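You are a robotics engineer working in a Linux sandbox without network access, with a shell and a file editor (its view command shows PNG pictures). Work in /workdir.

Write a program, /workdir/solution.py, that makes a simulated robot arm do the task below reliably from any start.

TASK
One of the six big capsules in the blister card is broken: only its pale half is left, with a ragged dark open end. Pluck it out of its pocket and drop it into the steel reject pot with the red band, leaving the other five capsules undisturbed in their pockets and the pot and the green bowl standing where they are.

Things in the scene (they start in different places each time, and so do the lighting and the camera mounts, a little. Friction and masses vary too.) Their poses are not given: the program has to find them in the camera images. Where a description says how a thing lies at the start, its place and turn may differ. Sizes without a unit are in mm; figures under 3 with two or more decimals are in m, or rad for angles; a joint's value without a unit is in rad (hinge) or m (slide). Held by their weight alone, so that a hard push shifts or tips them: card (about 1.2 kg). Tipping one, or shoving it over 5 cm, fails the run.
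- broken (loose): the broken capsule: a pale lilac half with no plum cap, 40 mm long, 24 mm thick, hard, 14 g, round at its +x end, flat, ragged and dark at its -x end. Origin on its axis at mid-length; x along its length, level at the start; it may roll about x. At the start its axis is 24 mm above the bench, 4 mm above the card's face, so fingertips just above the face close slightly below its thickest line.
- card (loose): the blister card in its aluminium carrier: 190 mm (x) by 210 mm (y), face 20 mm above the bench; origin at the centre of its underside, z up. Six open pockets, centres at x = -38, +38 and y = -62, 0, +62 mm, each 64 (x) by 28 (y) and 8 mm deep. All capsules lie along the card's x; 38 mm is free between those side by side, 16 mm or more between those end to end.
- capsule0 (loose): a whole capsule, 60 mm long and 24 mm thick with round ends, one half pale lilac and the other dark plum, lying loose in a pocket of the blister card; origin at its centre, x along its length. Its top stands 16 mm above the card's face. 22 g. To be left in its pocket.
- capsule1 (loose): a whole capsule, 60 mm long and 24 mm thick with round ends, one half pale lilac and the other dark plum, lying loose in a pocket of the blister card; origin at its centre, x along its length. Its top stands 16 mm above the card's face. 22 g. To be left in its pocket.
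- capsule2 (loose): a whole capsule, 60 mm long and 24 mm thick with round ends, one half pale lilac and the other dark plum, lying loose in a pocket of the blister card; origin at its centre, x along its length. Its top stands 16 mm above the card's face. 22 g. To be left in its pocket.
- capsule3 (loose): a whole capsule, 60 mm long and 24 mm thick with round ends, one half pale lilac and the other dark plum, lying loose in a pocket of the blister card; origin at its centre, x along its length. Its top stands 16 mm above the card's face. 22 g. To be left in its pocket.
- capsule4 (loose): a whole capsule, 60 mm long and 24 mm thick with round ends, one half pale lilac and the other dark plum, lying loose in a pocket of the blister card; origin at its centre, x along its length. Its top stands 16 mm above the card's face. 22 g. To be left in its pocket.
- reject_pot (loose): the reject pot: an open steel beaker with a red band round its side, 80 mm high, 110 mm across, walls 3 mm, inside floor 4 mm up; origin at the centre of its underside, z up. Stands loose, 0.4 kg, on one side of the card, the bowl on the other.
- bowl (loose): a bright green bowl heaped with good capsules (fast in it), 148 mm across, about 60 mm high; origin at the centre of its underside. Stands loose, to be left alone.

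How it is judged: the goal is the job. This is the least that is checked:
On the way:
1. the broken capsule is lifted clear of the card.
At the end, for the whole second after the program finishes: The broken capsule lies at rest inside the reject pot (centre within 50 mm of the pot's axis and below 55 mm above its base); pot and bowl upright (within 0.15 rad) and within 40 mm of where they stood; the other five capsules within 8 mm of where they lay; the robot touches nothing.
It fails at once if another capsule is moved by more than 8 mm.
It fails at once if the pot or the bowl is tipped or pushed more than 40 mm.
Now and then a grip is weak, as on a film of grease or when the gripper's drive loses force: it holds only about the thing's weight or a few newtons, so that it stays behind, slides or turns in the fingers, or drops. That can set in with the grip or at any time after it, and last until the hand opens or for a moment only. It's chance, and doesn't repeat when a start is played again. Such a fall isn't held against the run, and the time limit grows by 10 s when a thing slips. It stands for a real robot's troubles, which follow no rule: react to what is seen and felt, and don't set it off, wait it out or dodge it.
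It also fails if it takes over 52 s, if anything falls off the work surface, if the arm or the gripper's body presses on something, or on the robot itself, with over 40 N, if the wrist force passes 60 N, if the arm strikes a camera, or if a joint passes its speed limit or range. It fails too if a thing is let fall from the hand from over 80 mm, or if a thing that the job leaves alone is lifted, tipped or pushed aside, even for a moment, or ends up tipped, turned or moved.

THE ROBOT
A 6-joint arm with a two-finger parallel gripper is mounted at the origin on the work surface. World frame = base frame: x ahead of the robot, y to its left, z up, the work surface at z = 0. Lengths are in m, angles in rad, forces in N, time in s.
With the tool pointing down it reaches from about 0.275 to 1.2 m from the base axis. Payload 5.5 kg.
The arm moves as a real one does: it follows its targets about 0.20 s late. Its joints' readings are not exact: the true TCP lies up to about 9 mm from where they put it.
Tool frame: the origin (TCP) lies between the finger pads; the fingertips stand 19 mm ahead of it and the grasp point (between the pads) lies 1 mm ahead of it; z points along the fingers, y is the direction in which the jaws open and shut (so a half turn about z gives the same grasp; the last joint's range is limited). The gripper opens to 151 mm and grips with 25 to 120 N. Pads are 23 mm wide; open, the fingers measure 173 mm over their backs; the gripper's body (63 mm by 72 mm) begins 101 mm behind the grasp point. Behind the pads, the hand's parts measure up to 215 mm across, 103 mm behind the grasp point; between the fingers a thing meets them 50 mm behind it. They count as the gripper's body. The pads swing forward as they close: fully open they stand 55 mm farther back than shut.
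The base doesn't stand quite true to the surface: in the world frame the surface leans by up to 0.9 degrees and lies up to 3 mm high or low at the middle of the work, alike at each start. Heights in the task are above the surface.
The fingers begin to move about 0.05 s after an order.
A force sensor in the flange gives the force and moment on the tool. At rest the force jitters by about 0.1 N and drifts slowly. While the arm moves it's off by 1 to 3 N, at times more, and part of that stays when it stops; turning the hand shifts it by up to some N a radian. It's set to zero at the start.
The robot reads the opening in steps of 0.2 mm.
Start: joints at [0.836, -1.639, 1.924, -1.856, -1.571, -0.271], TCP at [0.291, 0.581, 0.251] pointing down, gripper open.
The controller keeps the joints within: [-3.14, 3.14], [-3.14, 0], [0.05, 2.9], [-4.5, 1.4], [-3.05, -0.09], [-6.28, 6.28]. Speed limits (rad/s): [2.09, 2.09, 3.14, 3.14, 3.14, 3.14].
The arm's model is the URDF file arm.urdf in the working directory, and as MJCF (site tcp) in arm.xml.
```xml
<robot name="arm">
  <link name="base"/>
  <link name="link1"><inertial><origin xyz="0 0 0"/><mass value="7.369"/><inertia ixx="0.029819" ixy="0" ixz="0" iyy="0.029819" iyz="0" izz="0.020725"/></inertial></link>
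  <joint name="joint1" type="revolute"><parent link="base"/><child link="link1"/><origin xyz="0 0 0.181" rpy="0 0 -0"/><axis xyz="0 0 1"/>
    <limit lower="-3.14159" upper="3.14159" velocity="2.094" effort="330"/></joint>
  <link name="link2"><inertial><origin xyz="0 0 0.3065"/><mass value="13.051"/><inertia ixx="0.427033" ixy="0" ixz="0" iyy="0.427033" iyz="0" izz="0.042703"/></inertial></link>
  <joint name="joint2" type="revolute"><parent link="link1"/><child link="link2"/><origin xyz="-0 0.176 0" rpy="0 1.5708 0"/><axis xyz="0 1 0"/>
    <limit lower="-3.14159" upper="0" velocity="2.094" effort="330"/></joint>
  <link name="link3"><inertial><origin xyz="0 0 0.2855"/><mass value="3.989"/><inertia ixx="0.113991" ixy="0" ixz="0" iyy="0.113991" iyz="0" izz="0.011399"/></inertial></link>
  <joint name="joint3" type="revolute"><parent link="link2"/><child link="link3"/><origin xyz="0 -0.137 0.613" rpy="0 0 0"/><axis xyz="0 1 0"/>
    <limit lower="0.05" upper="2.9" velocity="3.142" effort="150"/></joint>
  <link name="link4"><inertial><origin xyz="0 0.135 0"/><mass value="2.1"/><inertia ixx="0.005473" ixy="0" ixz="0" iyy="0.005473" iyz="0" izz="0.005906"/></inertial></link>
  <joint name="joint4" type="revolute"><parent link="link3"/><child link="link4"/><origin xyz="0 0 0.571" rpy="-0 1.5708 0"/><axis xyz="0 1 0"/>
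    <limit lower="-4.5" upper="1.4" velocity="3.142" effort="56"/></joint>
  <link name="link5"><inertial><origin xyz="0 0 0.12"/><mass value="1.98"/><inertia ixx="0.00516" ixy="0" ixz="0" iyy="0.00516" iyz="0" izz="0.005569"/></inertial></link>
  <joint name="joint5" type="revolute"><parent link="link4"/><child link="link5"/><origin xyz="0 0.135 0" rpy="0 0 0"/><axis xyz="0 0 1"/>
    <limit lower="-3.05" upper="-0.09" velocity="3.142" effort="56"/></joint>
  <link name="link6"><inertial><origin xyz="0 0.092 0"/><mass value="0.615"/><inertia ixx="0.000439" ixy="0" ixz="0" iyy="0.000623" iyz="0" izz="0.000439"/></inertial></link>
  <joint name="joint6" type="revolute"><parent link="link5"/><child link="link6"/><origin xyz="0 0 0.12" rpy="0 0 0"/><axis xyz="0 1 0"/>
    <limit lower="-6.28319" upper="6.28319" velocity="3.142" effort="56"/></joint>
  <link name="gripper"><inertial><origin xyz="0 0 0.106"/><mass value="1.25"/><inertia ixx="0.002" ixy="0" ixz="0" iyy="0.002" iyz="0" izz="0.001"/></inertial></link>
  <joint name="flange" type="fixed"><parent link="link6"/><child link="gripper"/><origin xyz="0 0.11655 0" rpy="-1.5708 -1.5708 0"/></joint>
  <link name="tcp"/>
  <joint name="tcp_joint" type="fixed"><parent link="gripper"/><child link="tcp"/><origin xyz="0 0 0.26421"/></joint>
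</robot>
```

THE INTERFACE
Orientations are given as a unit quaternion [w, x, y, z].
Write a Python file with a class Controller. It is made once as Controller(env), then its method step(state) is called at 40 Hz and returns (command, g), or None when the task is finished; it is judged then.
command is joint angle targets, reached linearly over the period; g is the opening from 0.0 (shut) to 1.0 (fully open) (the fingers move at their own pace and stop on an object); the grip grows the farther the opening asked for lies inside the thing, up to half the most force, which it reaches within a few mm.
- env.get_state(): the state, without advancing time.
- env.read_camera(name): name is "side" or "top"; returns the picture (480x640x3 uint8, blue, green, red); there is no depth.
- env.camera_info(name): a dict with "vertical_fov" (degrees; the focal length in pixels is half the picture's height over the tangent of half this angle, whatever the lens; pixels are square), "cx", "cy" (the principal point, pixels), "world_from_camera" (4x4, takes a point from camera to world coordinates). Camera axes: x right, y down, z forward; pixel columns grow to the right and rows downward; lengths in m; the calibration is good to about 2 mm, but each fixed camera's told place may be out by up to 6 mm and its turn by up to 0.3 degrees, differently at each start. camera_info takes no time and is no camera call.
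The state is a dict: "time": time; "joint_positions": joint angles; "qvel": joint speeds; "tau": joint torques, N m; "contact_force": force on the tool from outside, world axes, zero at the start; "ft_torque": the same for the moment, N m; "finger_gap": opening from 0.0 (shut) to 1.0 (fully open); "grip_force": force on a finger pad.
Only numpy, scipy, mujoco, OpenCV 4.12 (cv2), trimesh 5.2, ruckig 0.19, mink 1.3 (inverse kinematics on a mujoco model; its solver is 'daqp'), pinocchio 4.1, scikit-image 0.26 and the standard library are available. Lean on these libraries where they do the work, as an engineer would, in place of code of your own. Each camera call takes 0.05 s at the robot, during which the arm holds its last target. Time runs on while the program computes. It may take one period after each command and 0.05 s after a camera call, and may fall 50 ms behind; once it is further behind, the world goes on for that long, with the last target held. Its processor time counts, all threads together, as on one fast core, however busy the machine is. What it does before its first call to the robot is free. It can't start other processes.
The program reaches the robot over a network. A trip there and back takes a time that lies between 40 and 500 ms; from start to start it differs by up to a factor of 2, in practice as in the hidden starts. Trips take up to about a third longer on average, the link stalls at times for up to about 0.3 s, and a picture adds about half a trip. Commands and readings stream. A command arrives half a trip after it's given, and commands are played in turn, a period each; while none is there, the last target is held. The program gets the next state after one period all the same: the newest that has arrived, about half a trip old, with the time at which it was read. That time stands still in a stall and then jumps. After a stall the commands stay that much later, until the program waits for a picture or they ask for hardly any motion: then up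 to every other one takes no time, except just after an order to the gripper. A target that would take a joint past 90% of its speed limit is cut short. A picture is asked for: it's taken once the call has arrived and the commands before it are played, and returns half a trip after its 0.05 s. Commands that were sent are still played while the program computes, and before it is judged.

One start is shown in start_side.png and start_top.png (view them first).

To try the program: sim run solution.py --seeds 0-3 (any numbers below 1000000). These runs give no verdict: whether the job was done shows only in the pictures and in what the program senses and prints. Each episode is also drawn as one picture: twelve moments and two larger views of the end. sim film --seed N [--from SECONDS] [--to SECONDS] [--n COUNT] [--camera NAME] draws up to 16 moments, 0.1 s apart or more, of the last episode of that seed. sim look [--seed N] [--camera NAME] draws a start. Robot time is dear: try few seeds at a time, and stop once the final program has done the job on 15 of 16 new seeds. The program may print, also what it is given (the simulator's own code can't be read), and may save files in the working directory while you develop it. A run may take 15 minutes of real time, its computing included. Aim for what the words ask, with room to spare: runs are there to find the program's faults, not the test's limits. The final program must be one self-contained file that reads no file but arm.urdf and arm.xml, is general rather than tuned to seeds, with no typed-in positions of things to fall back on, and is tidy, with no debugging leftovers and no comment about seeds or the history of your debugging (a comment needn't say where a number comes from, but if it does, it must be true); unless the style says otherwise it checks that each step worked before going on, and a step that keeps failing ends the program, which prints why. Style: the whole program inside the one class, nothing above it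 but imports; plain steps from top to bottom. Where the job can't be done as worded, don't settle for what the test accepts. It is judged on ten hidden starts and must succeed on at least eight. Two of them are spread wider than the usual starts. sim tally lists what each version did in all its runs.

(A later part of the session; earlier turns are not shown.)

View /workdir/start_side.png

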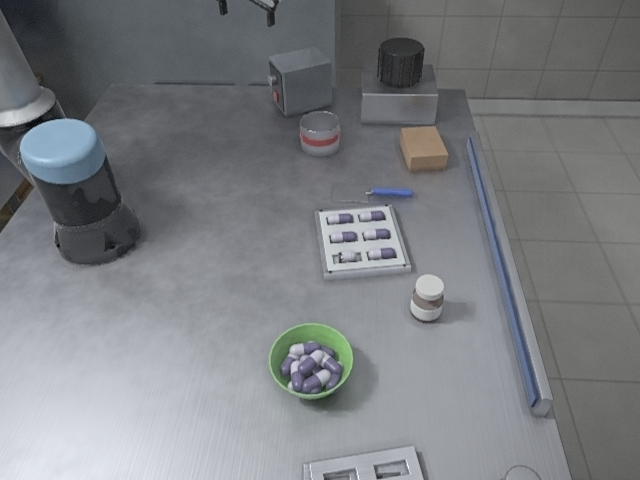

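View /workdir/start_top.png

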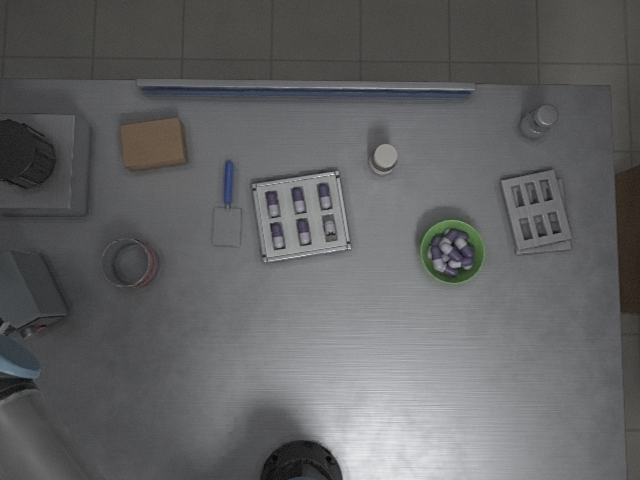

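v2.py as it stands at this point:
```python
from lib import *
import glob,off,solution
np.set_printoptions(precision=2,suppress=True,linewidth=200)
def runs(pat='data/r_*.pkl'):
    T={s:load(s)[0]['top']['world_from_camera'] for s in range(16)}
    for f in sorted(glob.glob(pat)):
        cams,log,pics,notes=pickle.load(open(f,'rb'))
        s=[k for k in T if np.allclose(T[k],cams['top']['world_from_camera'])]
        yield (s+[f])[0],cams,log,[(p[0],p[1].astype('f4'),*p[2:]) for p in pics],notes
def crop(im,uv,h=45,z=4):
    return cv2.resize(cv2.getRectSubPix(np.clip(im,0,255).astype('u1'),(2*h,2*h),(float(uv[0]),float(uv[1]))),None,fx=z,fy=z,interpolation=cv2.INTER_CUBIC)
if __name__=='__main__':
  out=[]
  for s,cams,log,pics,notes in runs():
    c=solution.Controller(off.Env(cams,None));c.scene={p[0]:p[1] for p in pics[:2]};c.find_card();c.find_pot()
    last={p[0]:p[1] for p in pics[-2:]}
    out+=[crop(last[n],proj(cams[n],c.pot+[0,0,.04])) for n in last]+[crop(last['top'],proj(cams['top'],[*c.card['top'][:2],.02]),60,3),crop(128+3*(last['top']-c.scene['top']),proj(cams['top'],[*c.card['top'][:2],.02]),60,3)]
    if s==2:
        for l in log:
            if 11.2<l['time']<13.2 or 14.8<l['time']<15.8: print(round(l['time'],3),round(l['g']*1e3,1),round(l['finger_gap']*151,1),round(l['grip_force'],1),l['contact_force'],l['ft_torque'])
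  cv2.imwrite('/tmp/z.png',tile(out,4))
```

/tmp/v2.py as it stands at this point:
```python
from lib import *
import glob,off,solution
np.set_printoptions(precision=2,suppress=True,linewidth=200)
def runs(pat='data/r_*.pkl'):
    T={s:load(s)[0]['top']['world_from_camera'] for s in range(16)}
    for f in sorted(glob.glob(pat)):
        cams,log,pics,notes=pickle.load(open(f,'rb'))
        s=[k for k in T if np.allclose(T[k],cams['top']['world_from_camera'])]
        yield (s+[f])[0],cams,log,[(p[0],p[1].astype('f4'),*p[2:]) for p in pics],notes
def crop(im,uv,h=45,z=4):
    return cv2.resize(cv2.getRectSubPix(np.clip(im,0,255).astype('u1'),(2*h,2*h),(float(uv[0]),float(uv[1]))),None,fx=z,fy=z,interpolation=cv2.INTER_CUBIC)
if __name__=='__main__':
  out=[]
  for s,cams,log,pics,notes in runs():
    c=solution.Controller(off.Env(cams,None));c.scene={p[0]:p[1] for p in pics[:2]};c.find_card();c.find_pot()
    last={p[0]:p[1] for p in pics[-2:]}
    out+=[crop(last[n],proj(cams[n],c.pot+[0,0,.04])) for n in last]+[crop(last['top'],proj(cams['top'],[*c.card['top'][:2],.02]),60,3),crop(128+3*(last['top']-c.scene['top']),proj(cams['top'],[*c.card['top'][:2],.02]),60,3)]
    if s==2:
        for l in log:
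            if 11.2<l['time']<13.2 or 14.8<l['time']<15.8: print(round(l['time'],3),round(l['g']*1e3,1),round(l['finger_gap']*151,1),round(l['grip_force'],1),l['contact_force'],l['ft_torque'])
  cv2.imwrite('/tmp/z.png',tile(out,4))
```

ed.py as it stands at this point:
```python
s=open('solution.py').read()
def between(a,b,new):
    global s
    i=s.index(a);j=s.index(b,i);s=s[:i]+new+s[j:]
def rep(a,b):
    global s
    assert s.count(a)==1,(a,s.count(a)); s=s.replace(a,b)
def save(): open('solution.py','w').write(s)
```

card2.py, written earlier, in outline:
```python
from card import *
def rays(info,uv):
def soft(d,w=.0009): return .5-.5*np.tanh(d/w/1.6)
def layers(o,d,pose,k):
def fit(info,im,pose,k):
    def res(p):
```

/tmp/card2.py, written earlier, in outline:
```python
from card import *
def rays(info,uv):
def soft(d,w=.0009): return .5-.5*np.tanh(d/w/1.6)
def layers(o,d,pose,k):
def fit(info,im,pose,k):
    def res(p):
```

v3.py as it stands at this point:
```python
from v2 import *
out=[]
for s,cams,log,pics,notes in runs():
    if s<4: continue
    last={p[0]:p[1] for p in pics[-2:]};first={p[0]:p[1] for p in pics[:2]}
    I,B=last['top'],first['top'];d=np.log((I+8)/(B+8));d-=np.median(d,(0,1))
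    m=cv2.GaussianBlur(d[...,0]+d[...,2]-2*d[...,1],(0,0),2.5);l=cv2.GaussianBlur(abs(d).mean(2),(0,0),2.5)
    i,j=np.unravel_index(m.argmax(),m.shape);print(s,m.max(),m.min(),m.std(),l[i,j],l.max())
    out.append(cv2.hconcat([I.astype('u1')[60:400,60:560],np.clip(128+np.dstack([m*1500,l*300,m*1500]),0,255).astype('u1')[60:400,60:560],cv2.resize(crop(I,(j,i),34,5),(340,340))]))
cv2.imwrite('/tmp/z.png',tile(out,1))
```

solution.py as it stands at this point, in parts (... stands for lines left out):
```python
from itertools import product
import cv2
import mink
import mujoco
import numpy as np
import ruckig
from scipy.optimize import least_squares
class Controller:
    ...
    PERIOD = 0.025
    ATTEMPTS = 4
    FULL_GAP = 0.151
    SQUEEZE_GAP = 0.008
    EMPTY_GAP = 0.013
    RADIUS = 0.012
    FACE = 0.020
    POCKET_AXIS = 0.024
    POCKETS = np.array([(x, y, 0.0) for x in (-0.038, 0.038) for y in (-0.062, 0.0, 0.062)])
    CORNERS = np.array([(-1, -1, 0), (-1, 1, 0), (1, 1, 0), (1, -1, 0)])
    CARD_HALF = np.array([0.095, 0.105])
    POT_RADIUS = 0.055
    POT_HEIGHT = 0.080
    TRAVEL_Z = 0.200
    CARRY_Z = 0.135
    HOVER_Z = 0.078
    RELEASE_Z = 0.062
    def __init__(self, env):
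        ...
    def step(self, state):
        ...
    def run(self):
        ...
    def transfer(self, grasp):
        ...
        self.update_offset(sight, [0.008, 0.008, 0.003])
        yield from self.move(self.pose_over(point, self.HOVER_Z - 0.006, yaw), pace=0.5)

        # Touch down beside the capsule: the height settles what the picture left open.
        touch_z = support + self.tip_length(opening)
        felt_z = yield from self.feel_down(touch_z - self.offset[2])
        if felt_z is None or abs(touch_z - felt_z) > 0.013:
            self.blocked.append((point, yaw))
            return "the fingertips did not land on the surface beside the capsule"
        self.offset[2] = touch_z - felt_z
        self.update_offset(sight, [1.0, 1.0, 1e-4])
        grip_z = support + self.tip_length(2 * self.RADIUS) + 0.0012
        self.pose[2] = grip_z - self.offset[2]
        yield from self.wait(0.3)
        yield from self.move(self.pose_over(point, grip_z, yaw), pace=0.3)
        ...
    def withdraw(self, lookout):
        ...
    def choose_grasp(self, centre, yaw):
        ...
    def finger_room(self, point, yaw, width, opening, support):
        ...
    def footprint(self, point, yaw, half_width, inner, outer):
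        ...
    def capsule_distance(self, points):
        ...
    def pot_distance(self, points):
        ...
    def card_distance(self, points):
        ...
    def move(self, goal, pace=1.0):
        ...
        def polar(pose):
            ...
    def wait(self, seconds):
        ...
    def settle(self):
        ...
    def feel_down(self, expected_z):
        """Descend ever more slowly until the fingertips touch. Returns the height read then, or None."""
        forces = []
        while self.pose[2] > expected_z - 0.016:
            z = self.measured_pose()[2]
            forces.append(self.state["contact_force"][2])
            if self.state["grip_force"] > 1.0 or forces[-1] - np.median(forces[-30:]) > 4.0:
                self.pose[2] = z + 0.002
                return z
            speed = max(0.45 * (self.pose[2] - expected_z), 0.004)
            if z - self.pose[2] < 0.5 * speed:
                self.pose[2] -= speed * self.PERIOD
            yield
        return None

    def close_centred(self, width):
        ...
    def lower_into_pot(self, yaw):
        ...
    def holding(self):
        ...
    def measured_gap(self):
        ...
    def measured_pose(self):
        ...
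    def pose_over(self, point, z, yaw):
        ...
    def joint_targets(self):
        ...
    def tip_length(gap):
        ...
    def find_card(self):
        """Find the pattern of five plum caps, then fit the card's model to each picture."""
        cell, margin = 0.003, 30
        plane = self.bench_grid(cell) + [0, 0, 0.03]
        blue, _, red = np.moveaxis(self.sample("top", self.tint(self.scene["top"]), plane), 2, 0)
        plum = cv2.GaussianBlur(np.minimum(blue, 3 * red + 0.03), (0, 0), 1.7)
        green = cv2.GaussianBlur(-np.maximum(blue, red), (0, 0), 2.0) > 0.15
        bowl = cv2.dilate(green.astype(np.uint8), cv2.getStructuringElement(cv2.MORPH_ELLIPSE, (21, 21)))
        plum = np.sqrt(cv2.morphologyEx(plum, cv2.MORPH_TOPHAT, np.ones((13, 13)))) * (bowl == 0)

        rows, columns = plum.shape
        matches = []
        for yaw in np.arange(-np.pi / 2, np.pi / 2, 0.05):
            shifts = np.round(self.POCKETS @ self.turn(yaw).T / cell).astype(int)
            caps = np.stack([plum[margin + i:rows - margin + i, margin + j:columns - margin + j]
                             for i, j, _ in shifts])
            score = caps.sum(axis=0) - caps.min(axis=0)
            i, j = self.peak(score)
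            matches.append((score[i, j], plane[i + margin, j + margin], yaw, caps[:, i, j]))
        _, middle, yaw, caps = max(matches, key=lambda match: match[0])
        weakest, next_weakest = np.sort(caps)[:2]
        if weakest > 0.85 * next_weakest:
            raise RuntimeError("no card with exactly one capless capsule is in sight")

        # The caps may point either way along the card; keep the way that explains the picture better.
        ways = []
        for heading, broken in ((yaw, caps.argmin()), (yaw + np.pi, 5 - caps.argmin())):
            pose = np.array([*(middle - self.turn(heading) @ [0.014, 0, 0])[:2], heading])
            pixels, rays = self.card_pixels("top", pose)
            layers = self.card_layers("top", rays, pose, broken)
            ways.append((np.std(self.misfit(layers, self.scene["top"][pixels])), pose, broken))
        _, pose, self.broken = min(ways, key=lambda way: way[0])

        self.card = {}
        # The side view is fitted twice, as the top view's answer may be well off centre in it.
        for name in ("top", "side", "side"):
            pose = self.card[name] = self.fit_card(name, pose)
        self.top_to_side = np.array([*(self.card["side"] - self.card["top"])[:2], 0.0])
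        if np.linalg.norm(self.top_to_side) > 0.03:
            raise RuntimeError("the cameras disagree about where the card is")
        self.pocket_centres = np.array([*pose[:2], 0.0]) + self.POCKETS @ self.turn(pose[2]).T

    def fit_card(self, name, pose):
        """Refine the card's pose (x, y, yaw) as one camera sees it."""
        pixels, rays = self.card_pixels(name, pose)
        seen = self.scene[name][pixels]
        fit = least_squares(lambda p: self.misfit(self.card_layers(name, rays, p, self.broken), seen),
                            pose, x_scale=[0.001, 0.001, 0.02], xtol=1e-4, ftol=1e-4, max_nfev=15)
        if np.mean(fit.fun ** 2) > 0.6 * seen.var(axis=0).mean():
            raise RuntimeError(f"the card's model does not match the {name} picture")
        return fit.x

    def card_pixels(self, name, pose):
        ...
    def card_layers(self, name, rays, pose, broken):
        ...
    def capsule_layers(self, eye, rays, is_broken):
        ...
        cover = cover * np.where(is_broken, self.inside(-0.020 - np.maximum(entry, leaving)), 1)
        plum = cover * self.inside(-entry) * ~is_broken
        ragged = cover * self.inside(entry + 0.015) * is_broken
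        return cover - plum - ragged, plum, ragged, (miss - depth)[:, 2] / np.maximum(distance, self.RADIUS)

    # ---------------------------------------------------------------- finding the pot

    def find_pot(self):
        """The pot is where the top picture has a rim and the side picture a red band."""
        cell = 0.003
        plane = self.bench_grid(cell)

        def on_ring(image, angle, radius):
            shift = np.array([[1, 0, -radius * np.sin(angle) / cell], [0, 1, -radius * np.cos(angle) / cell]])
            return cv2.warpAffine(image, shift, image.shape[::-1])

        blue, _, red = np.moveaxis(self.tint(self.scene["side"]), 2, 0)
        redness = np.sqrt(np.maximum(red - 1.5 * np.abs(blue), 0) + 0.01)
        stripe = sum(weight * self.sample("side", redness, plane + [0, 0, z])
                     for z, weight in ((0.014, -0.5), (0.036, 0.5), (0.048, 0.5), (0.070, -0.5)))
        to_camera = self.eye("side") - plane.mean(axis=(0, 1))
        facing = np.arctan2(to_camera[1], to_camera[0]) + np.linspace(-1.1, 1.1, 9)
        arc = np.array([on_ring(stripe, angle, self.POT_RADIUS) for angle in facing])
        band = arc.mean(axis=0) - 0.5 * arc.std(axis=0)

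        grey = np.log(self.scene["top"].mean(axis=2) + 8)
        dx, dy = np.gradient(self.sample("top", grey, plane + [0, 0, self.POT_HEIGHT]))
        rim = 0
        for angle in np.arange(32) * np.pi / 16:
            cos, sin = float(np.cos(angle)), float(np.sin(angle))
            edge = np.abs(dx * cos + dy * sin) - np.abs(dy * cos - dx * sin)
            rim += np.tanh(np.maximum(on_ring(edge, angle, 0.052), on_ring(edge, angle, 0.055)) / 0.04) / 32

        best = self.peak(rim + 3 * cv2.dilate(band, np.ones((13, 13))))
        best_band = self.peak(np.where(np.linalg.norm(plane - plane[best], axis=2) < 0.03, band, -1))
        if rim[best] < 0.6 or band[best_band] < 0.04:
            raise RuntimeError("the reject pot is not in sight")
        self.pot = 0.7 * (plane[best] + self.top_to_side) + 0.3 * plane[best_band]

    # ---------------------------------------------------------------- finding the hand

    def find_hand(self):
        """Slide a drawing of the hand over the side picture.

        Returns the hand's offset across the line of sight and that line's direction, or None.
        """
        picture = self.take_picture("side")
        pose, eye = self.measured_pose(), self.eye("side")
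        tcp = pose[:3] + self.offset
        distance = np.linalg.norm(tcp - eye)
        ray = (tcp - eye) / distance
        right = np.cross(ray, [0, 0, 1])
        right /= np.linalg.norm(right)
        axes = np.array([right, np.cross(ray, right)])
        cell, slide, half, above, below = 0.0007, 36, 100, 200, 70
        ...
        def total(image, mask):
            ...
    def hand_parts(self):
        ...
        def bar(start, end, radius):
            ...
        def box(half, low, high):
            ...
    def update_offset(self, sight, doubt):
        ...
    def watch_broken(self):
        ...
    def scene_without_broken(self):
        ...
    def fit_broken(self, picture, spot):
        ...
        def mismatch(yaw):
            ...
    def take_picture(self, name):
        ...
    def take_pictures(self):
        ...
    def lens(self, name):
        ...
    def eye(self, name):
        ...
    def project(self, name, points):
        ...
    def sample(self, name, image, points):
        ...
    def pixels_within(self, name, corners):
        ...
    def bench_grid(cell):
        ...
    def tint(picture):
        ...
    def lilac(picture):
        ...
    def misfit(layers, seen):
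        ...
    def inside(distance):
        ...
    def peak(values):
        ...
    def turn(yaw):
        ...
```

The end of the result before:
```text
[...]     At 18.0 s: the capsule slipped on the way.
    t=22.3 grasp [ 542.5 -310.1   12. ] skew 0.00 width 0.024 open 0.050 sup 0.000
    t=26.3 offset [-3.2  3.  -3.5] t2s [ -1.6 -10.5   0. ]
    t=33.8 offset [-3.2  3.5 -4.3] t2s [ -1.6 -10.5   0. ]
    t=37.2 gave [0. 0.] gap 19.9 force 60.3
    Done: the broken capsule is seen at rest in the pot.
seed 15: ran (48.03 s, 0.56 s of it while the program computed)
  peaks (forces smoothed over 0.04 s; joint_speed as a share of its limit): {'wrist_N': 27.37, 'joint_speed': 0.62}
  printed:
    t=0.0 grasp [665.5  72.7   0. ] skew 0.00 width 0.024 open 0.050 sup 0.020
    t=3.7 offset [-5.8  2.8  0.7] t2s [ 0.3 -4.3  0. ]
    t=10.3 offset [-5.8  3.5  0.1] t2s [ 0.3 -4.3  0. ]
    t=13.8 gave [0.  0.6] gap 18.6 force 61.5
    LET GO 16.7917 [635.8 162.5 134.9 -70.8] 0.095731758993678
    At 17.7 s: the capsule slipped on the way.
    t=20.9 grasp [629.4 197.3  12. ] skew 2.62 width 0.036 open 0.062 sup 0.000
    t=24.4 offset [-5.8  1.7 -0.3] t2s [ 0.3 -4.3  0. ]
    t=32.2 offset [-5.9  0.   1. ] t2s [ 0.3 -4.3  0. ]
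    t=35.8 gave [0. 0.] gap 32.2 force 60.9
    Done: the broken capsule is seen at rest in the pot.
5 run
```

```bash
cd /workdir; cat > v7.py <<'E'
from v2 import *
import sys
out=[]
for s,cams,log,pics,notes in runs():
    F=np.array([l['contact_force'] for l in log]);T=np.array([l['time'] for l in log]);n=np.abs(F[:,2]);ev=[]
    n=n.copy()
    for k in range(4):
        i=n.argmax()
        if n[i]<5:break
        ev.append((round(T[i],1),round(n[i]),'g%.0f'%(log[i]['g']*1e3),'z%.0f'%(log[i]['tcp'][2]*1e3)));n[abs(T-T[i])<1.2]=0
    c=solution.Controller(off.Env(cams,None));c.scene={p[0]:p[1] for p in pics[:2]};c.find_card();c.find_pot()
    tops=[p[1] for p in pics if p[0]=='top'];print(s,sorted(ev),len(tops))
    m=c.project('top',(c.pot+[*c.card['top'][:2],0])/2)
    def win(x): return cv2.resize(cv2.getRectSubPix(np.clip(x,0,255).astype('u1'),(290,170),(float(m[0]),float(m[1]))),None,fx=2,fy=2)
    out+=[win(tops[2 if len(tops)>2 else 1]),win(tops[-1]),win(128+2*(tops[-1]-tops[0]))]
cv2.imwrite('/tmp/z.png',tile(out,3))
E
python v7.py | sed 's/np.float64//g'; python - <<'E'
from v2 import *
s,cams,log,pics,notes=[r for r in runs() if r[0]==11][0]
for l in log:
    if 33.7<l['time']<34.9: print(round(l['time'],3),round(l['cmd'][2]*1e3,2),round(l['tcp'][2]*1e3,2),round(l['grip_force'],1),l['contact_force'])
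E
```

View /tmp/z.png

```text
14 [((10.5), 21, 'g50', 'z38'), ((13.2), 5, 'g22', 'z43'), ((34.1), 31, 'g50', 'z19'), ((36.6), 5, 'g8', 'z24')] 5
11 [((10.4), 22, 'g50', 'z39'), ((13.5), 7, 'g8', 'z44'), ((34.5), 33, 'g50', 'z19'), ((36.7), 6, 'g8', 'z24')] 5
12 [((10.2), 21, 'g50', 'z35'), ((13.2), 6, 'g8', 'z40'), ((34.9), 27, 'g50', 'z16'), ((37.9), 8, 'g8', 'z21')] 5
13 [((10.7), 22, 'g50', 'z36'), ((35.1), 33, 'g50', 'z14'), ((38.2), 7, 'g8', 'z18')] 5
15 [((10.6), 23, 'g50', 'z35'), ((13.4), 5, 'g8', 'z40'), ((32.4), 28, 'g62', 'z11'), ((35.3), 7, 'g8', 'z19')] 5
33.717 19.84 21.54 0.0 [-1.47  0.55  0.61]
33.742 19.74 21.44 0.0 [-1.65  0.89  0.27]
33.767 19.64 21.34 0.0 [-2.05  0.94  0.36]
33.792 19.54 21.24 0.0 [-1.75  0.59  0.22]
33.817 19.44 21.14 0.0 [-1.48  0.8   0.33]
33.85 19.34 21.01 0.0 [-1.43  0.77  0.6 ]
33.875 19.24 20.91 0.0 [-1.37  0.49  0.49]
33.892 19.14 20.84 0.0 [-1.51  0.36  0.34]
33.917 19.04 20.74 0.0 [-1.48  0.57  0.63]
33.942 18.94 20.65 0.0 [-1.52  0.89  0.51]
33.967 18.84 20.54 0.0 [-1.55  0.91  0.79]
33.992 18.74 20.45 0.0 [-1.63  0.85  0.92]
34.017 18.64 20.34 0.0 [-1.57  0.47  0.65]
34.033 18.54 20.28 0.0 [-1.86  0.84  0.78]
34.058 18.44 20.18 0.0 [-1.74  0.35  0.48]
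34.083 18.34 20.08 0.0 [-1.72  0.28  0.43]
34.108 18.24 19.97 0.0 [-1.53  0.46  0.57]
34.133 18.14 19.87 0.0 [-1.77  0.13  0.69]
34.15 18.04 19.81 0.0 [-1.77  0.55  0.5 ]
34.175 17.94 19.71 0.0 [-1.49  0.59  0.42]
34.2 17.84 19.61 0.0 [-1.5   0.68  0.46]
34.242 23.78 19.48 2.2 [-3.04  1.58  5.39]
34.267 23.78 19.43 3.8 [-4.22  2.55  8.32]
34.3 23.78 19.38 5.8 [-5.74  4.19 12.19]
34.325 23.78 19.35 7.2 [-6.8   5.51 15.41]
34.342 23.78 19.32 8.2 [-7.56  5.89 16.84]
34.367 23.78 19.29 9.6 [-8.78  6.74 19.93]
34.392 23.78 19.26 11.1 [-9.86  8.13 22.91]
34.408 23.78 19.24 12.0 [-10.52   8.9   24.99]
34.408 23.78 19.24 12.0 [-10.52   8.9   24.99]
34.425 23.78 19.22 13.0 [-11.56   9.55  26.65]
34.45 23.78 19.19 14.4 [-12.83  10.41  29.19]
34.475 23.78 19.16 15.9 [-13.95  11.46  32.59]
34.517 23.78 19.22 14.4 [-12.82  11.04  29.03]
34.55 23.78 19.56 1.1 [-3.04  3.54  2.19]
34.575 23.78 19.96 0.0 [-1.95  1.05  0.01]
34.6 23.78 20.5 0.0 [-2.57  0.77  0.33]
34.642 23.78 21.41 0.0 [-2.04  0.74 -0.06]
34.667 23.78 21.87 0.0 [-2.17  0.75 -0.01]
34.7 23.78 22.37 0.0 [-2.33  1.22 -0.13]
34.725 23.78 22.67 0.0 [-1.68  1.11 -0.4 ]
34.725 23.78 22.67 0.0 [-1.68  1.11 -0.4 ]
34.725 23.78 22.67 0.0 [-1.68  1.11 -0.4 ]
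34.725 23.78 22.67 0.0 [-1.68  1.11 -0.4 ]
34.725 23.78 22.67 0.0 [-1.68  1.11 -0.4 ]
34.725 23.78 22.67 0.0 [-1.68  1.11 -0.4 ]
34.725 23.78 22.67 0.0 [-1.68  1.11 -0.4 ]
34.725 23.78 22.67 0.0 [-1.68  1.11 -0.4 ]
34.725 23.78 22.67 0.0 [-1.68  1.11 -0.4 ]
```

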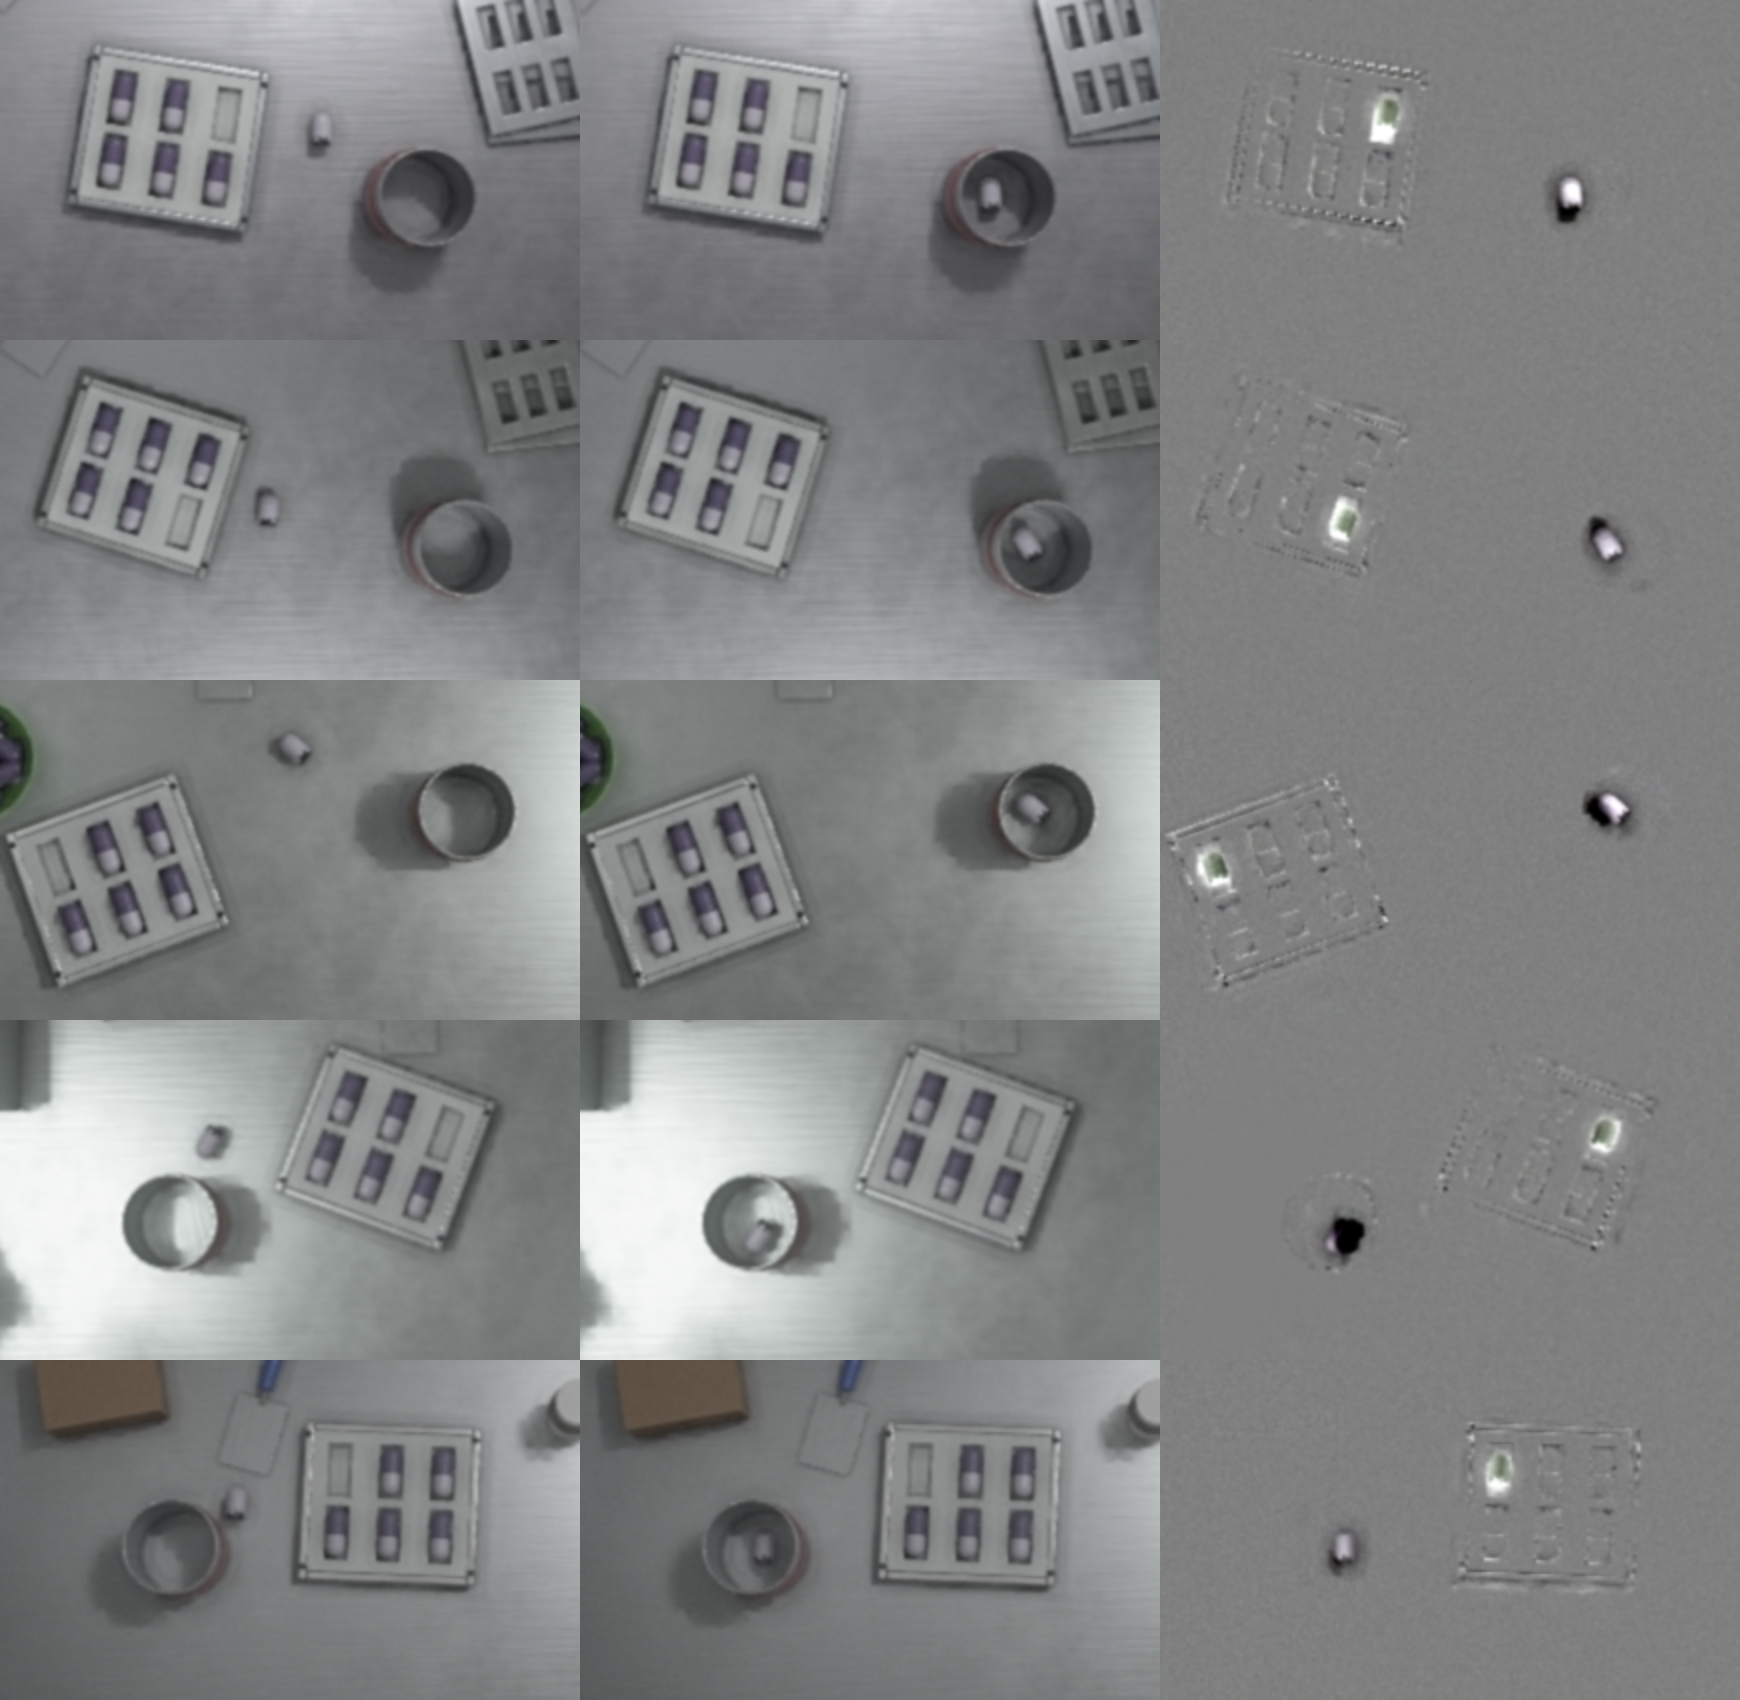

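```bash
cd /workdir; python - <<'E'
from ed import *
rep("max(0.45 * (self.pose[2] - expected_z), 0.004)","max(0.5 * (self.pose[2] - expected_z), 0.0025)")
rep("np.median(forces[-30:]) > 4.0","np.median(forces[-30:]) > 6.0")
rep("if z - self.pose[2] < 0.5 * speed:","if z - self.pose[2] < 0.55 * speed:  # never run far ahead of the readings")
rep("""            self.blocked.append((point, yaw))
""","""            if not support:
                self.blocked.append((point, yaw))
""")
between("    def find_pot","    # ---------------------------------------------------------------- finding the hand",'''    def find_pot(self):
        """The pot is where the top picture has a rim with a red band below it in either picture."""
        cell = 0.003
        plane = self.bench_grid(cell)
        all_round = np.arange(32) * np.pi / 16

        def on_ring(image, angle, radius=self.POT_RADIUS):
            shift = np.array([[1, 0, -radius * np.sin(angle) / cell], [0, 1, -radius * np.cos(angle) / cell]])
            return cv2.warpAffine(image, shift, image.shape[::-1])

        def redness(name, heights):
            blue, _, red = np.moveaxis(self.tint(self.scene[name]), 2, 0)
            image = np.sqrt(np.maximum(red - 1.5 * np.abs(blue), 0) + 0.01)
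            return [self.sample(name, image, plane + [0, 0, z]) for z in heights]

        below, low, high, above = redness("side", (0.014, 0.036, 0.048, 0.070))
        stripe = (low + high - below - above) / 2
        to_camera = self.eye("side") - plane.mean(axis=(0, 1))
        facing = np.arctan2(to_camera[1], to_camera[0]) + np.linspace(-1.1, 1.1, 9)
        arc = np.array([on_ring(stripe, angle) for angle in facing])
        side_band = arc.mean(axis=0) - 0.5 * arc.std(axis=0)

        sliver = cv2.morphologyEx(redness("top", [0.042])[0], cv2.MORPH_TOPHAT, np.ones((7, 7)))
        top_band = sum(on_ring(sliver, angle) for angle in all_round) / 32

        grey = np.log(self.scene["top"].mean(axis=2) + 8)
        dx, dy = np.gradient(self.sample("top", grey, plane + [0, 0, self.POT_HEIGHT]))
        rim = 0
        for angle in all_round:
            cos, sin = float(np.cos(angle)), float(np.sin(angle))
            edge = np.abs(dx * cos + dy * sin) - np.abs(dy * cos - dx * sin)
            rim += np.tanh(np.maximum(on_ring(edge, angle, 0.052), on_ring(edge, angle)) / 0.04) / 32

        band = cv2.dilate(side_band + 2 * top_band, np.ones((13, 13)))
        best = self.peak(rim + 3 * band)
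        if rim[best] < 0.6 or band[best] < 0.08:
            raise RuntimeError("the reject pot is not in sight")
        self.pot = plane[best] + self.top_to_side
        from_side = self.peak(np.where(np.linalg.norm(plane - self.pot, axis=2) < 0.02, side_band, -1))
        if side_band[from_side] > 0.1:
            self.pot += 0.3 * (plane[from_side] - self.pot)

''')
save()
E
for s in $(seq 24 63); do for c in top side; do p=$(sim look --seed $s --camera $c | awk '{print $2}'); mv $p data/look_${s}_$c.png; done; done; ls data/look* | wc -l
```

```text
128
```

```bash
cd /workdir; sed -e 's/^        if rim\[best\] < 0.6/        far=np.linalg.norm(plane-plane[best],axis=2)>.06;T=rim+3*band;self.dbg=[T[best],T[far].max(),rim[best],band[best],top_band[~far].max(),top_band[far].max()]\n&/' -e 's/^        if weakest > /        self.caps=(weakest,next_weakest)\n&/' -e 's/^        if np.mean(fit.fun/        self.q=getattr(self,"q",[])+[np.mean(fit.fun**2)\/seen.var(axis=0).mean()]\n&/' solution.py > /tmp/solution.py
cat > /tmp/v8.py <<'E'
from v2 import *
from scipy.spatial.transform import Rotation as Ro
from card2 import rays
import copy
# estimate each picture's camera turn from the fixed clutter, against calibrated references
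refs=[load(s) for s in range(16)]
sift=cv2.SIFT_create(1500,contrastThreshold=.02)
def feat(im): return sift.detectAndCompute(cv2.createCLAHE(2).apply(cv2.cvtColor(im,6)),None)
RF={c:[feat(r[1][c]) for r in refs] for c in('top','side')}
def calib(c,im):
    k,d=feat(im);P=[];U=[]
    for r,(k2,d2) in zip(refs,RF[c]):
        for a,b in cv2.BFMatcher().knnMatch(d,d2,k=2):
            if a.distance<.8*b.distance and np.hypot(*np.subtract(k[a.queryIdx].pt,k2[a.trainIdx].pt))<45:
                o,v=rays(r[0][c],np.array(k2[a.trainIdx].pt));p=o+v*(.03-o[2])/v[2]
                if (abs(p[1])>.5 or p[0]>.85 or p[0]<.1 or (p[0]>.68 and p[1]>.28)) and abs(p[1])<.8 and -.1<p[0]<.95: P.append(p);U.append(k[a.queryIdx].pt)
    info=copy.deepcopy(refs[0][0][c]);T0=np.mean([r[0][c]['world_from_camera'][:3,3] for r in refs],0);R0=info['world_from_camera'][:3,:3].copy()
    from scipy.optimize import least_squares
    def f(x):
        info['world_from_camera'][:3,:3]=Ro.from_rotvec(x[:3]).as_matrix()@R0;info['world_from_camera'][:3,3]=T0+x[3:]
        return np.r_[(proj(info,np.array(P))-U).ravel(),x[3:]*100]
    f(least_squares(f,np.zeros(6),loss='soft_l1',f_scale=2).x);return info
out=[]
for s in range(64):
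    im={c:cv2.imread(f'/workdir/data/look_{s}_{c}.png') for c in('top','side')}
    info=refs[s][0] if s<16 else {c:calib(c,im[c]) for c in im}
    c=solution.Controller(off.Env(info,im));c.scene=c.take_pictures()
    try:
        c.find_card();c.find_pot()
        print(s,c.card['top'],(c.top_to_side[:2]*1e3).round(),np.array(c.caps),np.array(c.q),c.pot[:2],np.array(c.dbg))
        out.append(cv2.hconcat([crop(im['top'],c.project('top',c.pocket_centres[c.broken]-c.top_to_side+[0,0,.024]),32,2),crop(im['top'],c.project('top',c.pot-c.top_to_side+[0,0,.08]),32,2)]))
    except RuntimeError as e: print(s,'FAIL',e,c.caps,getattr(c,'q',0),getattr(c,'dbg',0),getattr(c,'top_to_side',0))
cv2.imwrite('/tmp/z.png',tile(out,7))
E
rm -f /tmp/z.png; OMP_NUM_THREADS=1 OPENBLAS_NUM_THREADS=1 python /tmp/v8.py
```

View /tmp/z.png

```text
0 [ 0.63 -0.13 -0.63] [-2. -5.] [0.21 0.45] [0.15 0.1  0.1 ] [0.41 0.31] [2.8  0.88 1.   0.6  0.1  0.04]
1 [0.45 0.13 0.23] [  3. -13.] [0.21 0.45] [0.12 0.16 0.1 ] [ 0.37 -0.24] [2.49 0.91 0.99 0.5  0.1  0.03]
2 [ 0.6  -0.05  0.06] [4. 0.] [0.21 0.41] [0.21 0.11 0.11] [0.55 0.4 ] [2.8  1.04 1.   0.6  0.11 0.05]
3 [ 0.53 -0.11 -0.33] [5. 1.] [0.25 0.43] [0.23 0.1  0.1 ] [0.65 0.26] [2.84 0.87 1.   0.61 0.11 0.05]
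4 [ 0.56  0.08 -0.34] [ 5. -7.] [0.22 0.45] [0.15 0.13 0.11] [ 0.5  -0.37] [2.25 0.86 0.99 0.42 0.11 0.04]
5 [0.63 0.01 0.15] [-2.  0.] [0.23 0.45] [0.18 0.09 0.09] [ 0.42 -0.21] [2.6  0.91 0.91 0.56 0.09 0.03]
6 [0.5  0.09 0.01] [2. 6.] [0.26 0.41] [0.11 0.12 0.11] [0.49 0.43] [2.98 0.86 0.98 0.66 0.12 0.05]
7 [ 0.56 -0.06 -0.47] [-5.  2.] [0.21 0.44] [0.14 0.08 0.08] [ 0.44 -0.43] [2.35 0.94 1.   0.45 0.13 0.04]
8 [ 0.57 -0.01  0.19] [ 1. -6.] [0.22 0.45] [0.11 0.11 0.11] [ 0.39 -0.33] [2.4  0.92 1.   0.47 0.09 0.03]
9 [0.62 0.02 0.51] [-10.  -5.] [0.22 0.43] [0.22 0.12 0.11] [ 0.44 -0.25] [1.98 0.87 0.96 0.34 0.08 0.03]
10 [ 0.43 -0.07  0.38] [4. 4.] [0.2 0.4] [0.17 0.15 0.15] [ 0.47 -0.32] [1.77 0.86 0.95 0.27 0.1  0.03]
11 [ 0.49 -0.09 -0.31] [6. 4.] [0.23 0.45] [0.13 0.11 0.11] [ 0.41 -0.45] [2.12 0.94 0.99 0.37 0.11 0.03]
12 [0.45 0.17 0.37] [-5. -6.] [0.2  0.43] [0.27 0.15 0.13] [ 0.53 -0.24] [2.54 0.92 1.   0.51 0.08 0.03]
13 [ 0.56  0.09 -0.37] [-9. -8.] [0.21 0.38] [0.14 0.13 0.09] [0.47 0.32] [2.52 0.86 1.   0.51 0.06 0.03]
14 [ 0.53 -0.12 -0.16] [ -2. -11.] [0.21 0.44] [0.11 0.14 0.11] [ 0.46 -0.41] [2.4  0.9  1.   0.47 0.12 0.04]
15 [ 0.63  0.02 -0.06] [ 0. -4.] [0.19 0.35] [0.12 0.12 0.12] [0.57 0.26] [2.91 0.82 0.99 0.64 0.09 0.03]
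16 [0.6  0.06 0.15] [ 0. -2.] [0.2  0.44] [0.18 0.12 0.12] [ 0.51 -0.36] [2.45 0.95 1.   0.48 0.1  0.04]
17 [ 0.63 -0.07 -0.1 ] [-3. -3.] [0.2  0.41] [0.14 0.08 0.08] [ 0.48 -0.39] [2.57 0.83 0.92 0.55 0.12 0.04]
18 [ 0.49 -0.01 -0.58] [-1. -5.] [0.2  0.45] [0.19 0.17 0.17] [0.59 0.38] [3.06 0.94 0.98 0.69 0.12 0.05]
19 [ 0.51  0.06 -0.3 ] [-2. -7.] [0.2  0.37] [0.17 0.12 0.11] [0.56 0.43] [2.97 0.91 0.96 0.67 0.12 0.04]
20 [ 0.53 -0.11  0.18] [ 0. -3.] [0.21 0.43] [0.11 0.1  0.1 ] [0.47 0.35] [3.04 0.8  0.98 0.69 0.11 0.04]
21 [ 0.57 -0.01  0.43] [-3. -6.] [0.21 0.39] [0.11 0.08 0.08] [0.57 0.24] [2.69 0.98 1.   0.56 0.07 0.02]
22 [ 0.56 -0.05  0.31] [-0. -8.] [0.21 0.45] [0.12 0.09 0.08] [ 0.45 -0.44] [2.28 0.9  0.99 0.43 0.12 0.04]
23 [ 0.52  0.14 -0.2 ] [ 2. -6.] [0.22 0.44] [0.12 0.13 0.13] [0.58 0.32] [2.83 0.94 1.   0.61 0.1  0.04]
24 [0.57 0.07 0.29] [-2. -4.] [0.21 0.39] [0.15 0.1  0.09] [0.49 0.39] [2.57 0.94 1.   0.52 0.1  0.04]
25 [ 0.5  -0.12 -0.06] [-0. -1.] [0.2  0.39] [0.13 0.12 0.12] [ 0.48 -0.41] [2.28 0.9  0.99 0.43 0.09 0.03]
26 [0.54 0.08 0.41] [-0. -9.] [0.22 0.42] [0.14 0.11 0.1 ] [0.51 0.34] [3.14 0.87 0.98 0.72 0.12 0.04]
27 [ 0.58  0.08 -0.33] [-1. -8.] [0.2  0.44] [0.12 0.14 0.11] [ 0.48 -0.21] [2.75 0.9  1.   0.58 0.09 0.03]
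28 [ 0.66  0.03 -0.52] [ 1. -4.] [0.21 0.44] [0.12 0.12 0.12] [ 0.39 -0.33] [2.55 0.9  1.   0.52 0.1  0.03]
29 [0.6  0.11 0.41] [ 1. -5.] [0.2  0.45] [0.1  0.09 0.08] [ 0.61 -0.33] [2.42 0.93 0.98 0.48 0.12 0.04]
30 [ 0.5  -0.09 -0.14] [-3. -3.] [0.21 0.39] [0.17 0.13 0.13] [0.38 0.38] [2.99 0.91 0.97 0.67 0.11 0.04]
31 [ 0.61 -0.06  0.08] [ 3. -5.] [0.26 0.46] [0.12 0.1  0.1 ] [ 0.44 -0.3 ] [2.41 0.91 0.99 0.47 0.09 0.03]
32 [0.51 0.11 0.07] [-1. -4.] [0.22 0.41] [0.16 0.12 0.11] [ 0.5  -0.27] [2.34 0.92 0.96 0.46 0.11 0.04]
33 [ 0.52 -0.06 -0.4 ] [-1. -8.] [0.22 0.45] [0.16 0.12 0.12] [0.47 0.4 ] [2.61 0.89 0.94 0.55 0.11 0.04]
34 [ 0.51 -0.02 -0.17] [ 2. -6.] [0.2  0.38] [0.13 0.13 0.12] [ 0.47 -0.37] [2.32 0.84 0.99 0.44 0.09 0.03]
35 [ 0.53 -0.09  0.4 ] [-1. -5.] [0.2 0.4] [0.11 0.08 0.08] [ 0.44 -0.39] [2.41 0.81 0.99 0.47 0.1  0.03]
36 [ 0.61 -0.03 -0.02] [-0. -9.] [0.21 0.39] [0.12 0.11 0.1 ] [0.6  0.27] [2.64 0.87 0.99 0.55 0.08 0.03]
37 [ 0.48 -0.07  0.12] [-3. -7.] [0.22 0.42] [0.24 0.14 0.14] [0.4  0.29] [2.66 0.93 1.   0.55 0.12 0.04]
38 [ 0.55 -0.08 -0.34] [ 0. -5.] [0.22 0.41] [0.12 0.13 0.13] [0.51 0.23] [2.78 0.88 0.99 0.6  0.08 0.03]
39 [0.46 0.06 0.  ] [ 1. -8.] [0.21 0.42] [0.14 0.15 0.13] [ 0.58 -0.35] [2.35 0.95 1.   0.45 0.1  0.04]
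40 [ 0.52 -0.07 -0.8 ] [-2.  1.] [0.2  0.42] [0.15 0.06 0.06] [0.6  0.38] [2.85 0.88 1.   0.62 0.1  0.04]
41 [ 0.61 -0.07 -0.14] [ 0. -2.] [0.19 0.26] [0.17 0.09 0.09] [0.62 0.22] [2.83 0.83 0.98 0.62 0.1  0.04]
42 [0.58 0.04 0.45] [ 0. -2.] [0.2  0.38] [0.19 0.19 0.19] [ 0.57 -0.32] [2.57 0.91 0.99 0.53 0.09 0.03]
43 [ 0.56 -0.13 -0.3 ] [ 0. -3.] [0.23 0.45] [0.11 0.08 0.07] [ 0.6  -0.36] [2.81 0.95 0.95 0.62 0.13 0.05]
44 [0.56 0.06 0.3 ] [-2. -6.] [0.22 0.43] [0.15 0.1  0.1 ] [0.51 0.29] [2.35 0.89 1.   0.45 0.09 0.04]
45 [0.5  0.07 0.43] [-2. -8.] [0.22 0.45] [0.17 0.11 0.1 ] [0.45 0.3 ] [2.99 0.92 1.   0.67 0.11 0.04]
46 FAIL the card's model does not match the side picture (np.float32(0.20612352), np.float32(0.3871819)) [np.float64(0.2054699231935079), np.float64(0.7604528651669925)] 0 0
47 [ 0.54  0.09 -0.13] [-0. -5.] [0.2  0.43] [0.12 0.1  0.1 ] [0.57 0.34] [2.82 0.94 1.   0.61 0.1  0.04]
48 [0.55 0.13 0.7 ] [-1. -6.] [0.21 0.45] [0.13 0.09 0.09] [0.61 0.36] [2.94 0.95 1.   0.65 0.12 0.05]
49 [0.61 0.09 0.3 ] [ 2. -5.] [0.21 0.39] [0.13 0.1  0.1 ] [ 0.51 -0.37] [2.26 0.88 0.98 0.43 0.1  0.03]
50 [0.53 0.02 0.41] [-0. -3.] [0.22 0.45] [0.14 0.12 0.12] [ 0.46 -0.38] [2.3  0.95 1.   0.44 0.09 0.04]
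51 [ 0.44  0.06 -0.37] [-3. -3.] [0.22 0.45] [0.2  0.13 0.13] [ 0.5 -0.2] [2.71 0.91 0.92 0.6  0.1  0.04]
52 [ 0.46  0.06 -0.23] [-1. -3.] [0.22 0.42] [0.26 0.15 0.15] [ 0.43 -0.26] [2.62 0.94 1.   0.54 0.08 0.03]
53 [0.47 0.14 0.56] [-2. -5.] [0.22 0.44] [0.2  0.12 0.12] [ 0.63 -0.2 ] [2.79 0.89 1.   0.6  0.1  0.04]
54 [ 0.63 -0.11 -0.5 ] [-2. -0.] [0.22 0.38] [0.13 0.09 0.09] [ 0.41 -0.39] [2.29 0.88 0.98 0.44 0.11 0.04]
55 [ 0.58  0.13 -0.36] [ -1. -11.] [0.22 0.45] [0.13 0.16 0.09] [ 0.43 -0.26] [2.13 0.94 0.96 0.39 0.09 0.03]
56 [ 0.51 -0.12  0.1 ] [-1. -8.] [0.21 0.44] [0.16 0.11 0.11] [0.5 0.4] [2.73 0.86 0.96 0.59 0.12 0.04]
57 [ 0.47  0.1  -0.12] [-1. -9.] [0.22 0.45] [0.13 0.1  0.1 ] [0.56 0.27] [2.82 0.92 0.94 0.63 0.11 0.04]
58 [ 0.6  -0.05 -0.67] [ 3. -5.] [0.2 0.4] [0.15 0.12 0.12] [0.49 0.35] [2.98 0.86 0.92 0.69 0.11 0.04]
59 [ 0.47  0.05 -0.16] [-0. -7.] [0.21 0.41] [0.16 0.11 0.1 ] [ 0.56 -0.35] [2.55 0.9  0.99 0.52 0.11 0.04]
60 [ 0.55 -0.17 -0.18] [-1. -3.] [0.2  0.39] [0.14 0.15 0.15] [ 0.36 -0.39] [2.49 1.   1.   0.5  0.11 0.05]
61 [0.43 0.06 0.11] [-3. -2.] [0.25 0.46] [0.12 0.12 0.12] [ 0.66 -0.22] [2.69 0.88 1.   0.56 0.09 0.04]
62 [ 0.45  0.13 -0.07] [-1. -1.] [0.22 0.45] [0.12 0.12 0.12] [ 0.38 -0.26] [2.49 0.89 0.99 0.5  0.09 0.03]
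63 [ 0.6  -0.05 -0.31] [-2. -6.] [0.21 0.39] [0.23 0.11 0.11] [ 0.43 -0.25] [2.5  0.89 0.98 0.51 0.09 0.03]
```

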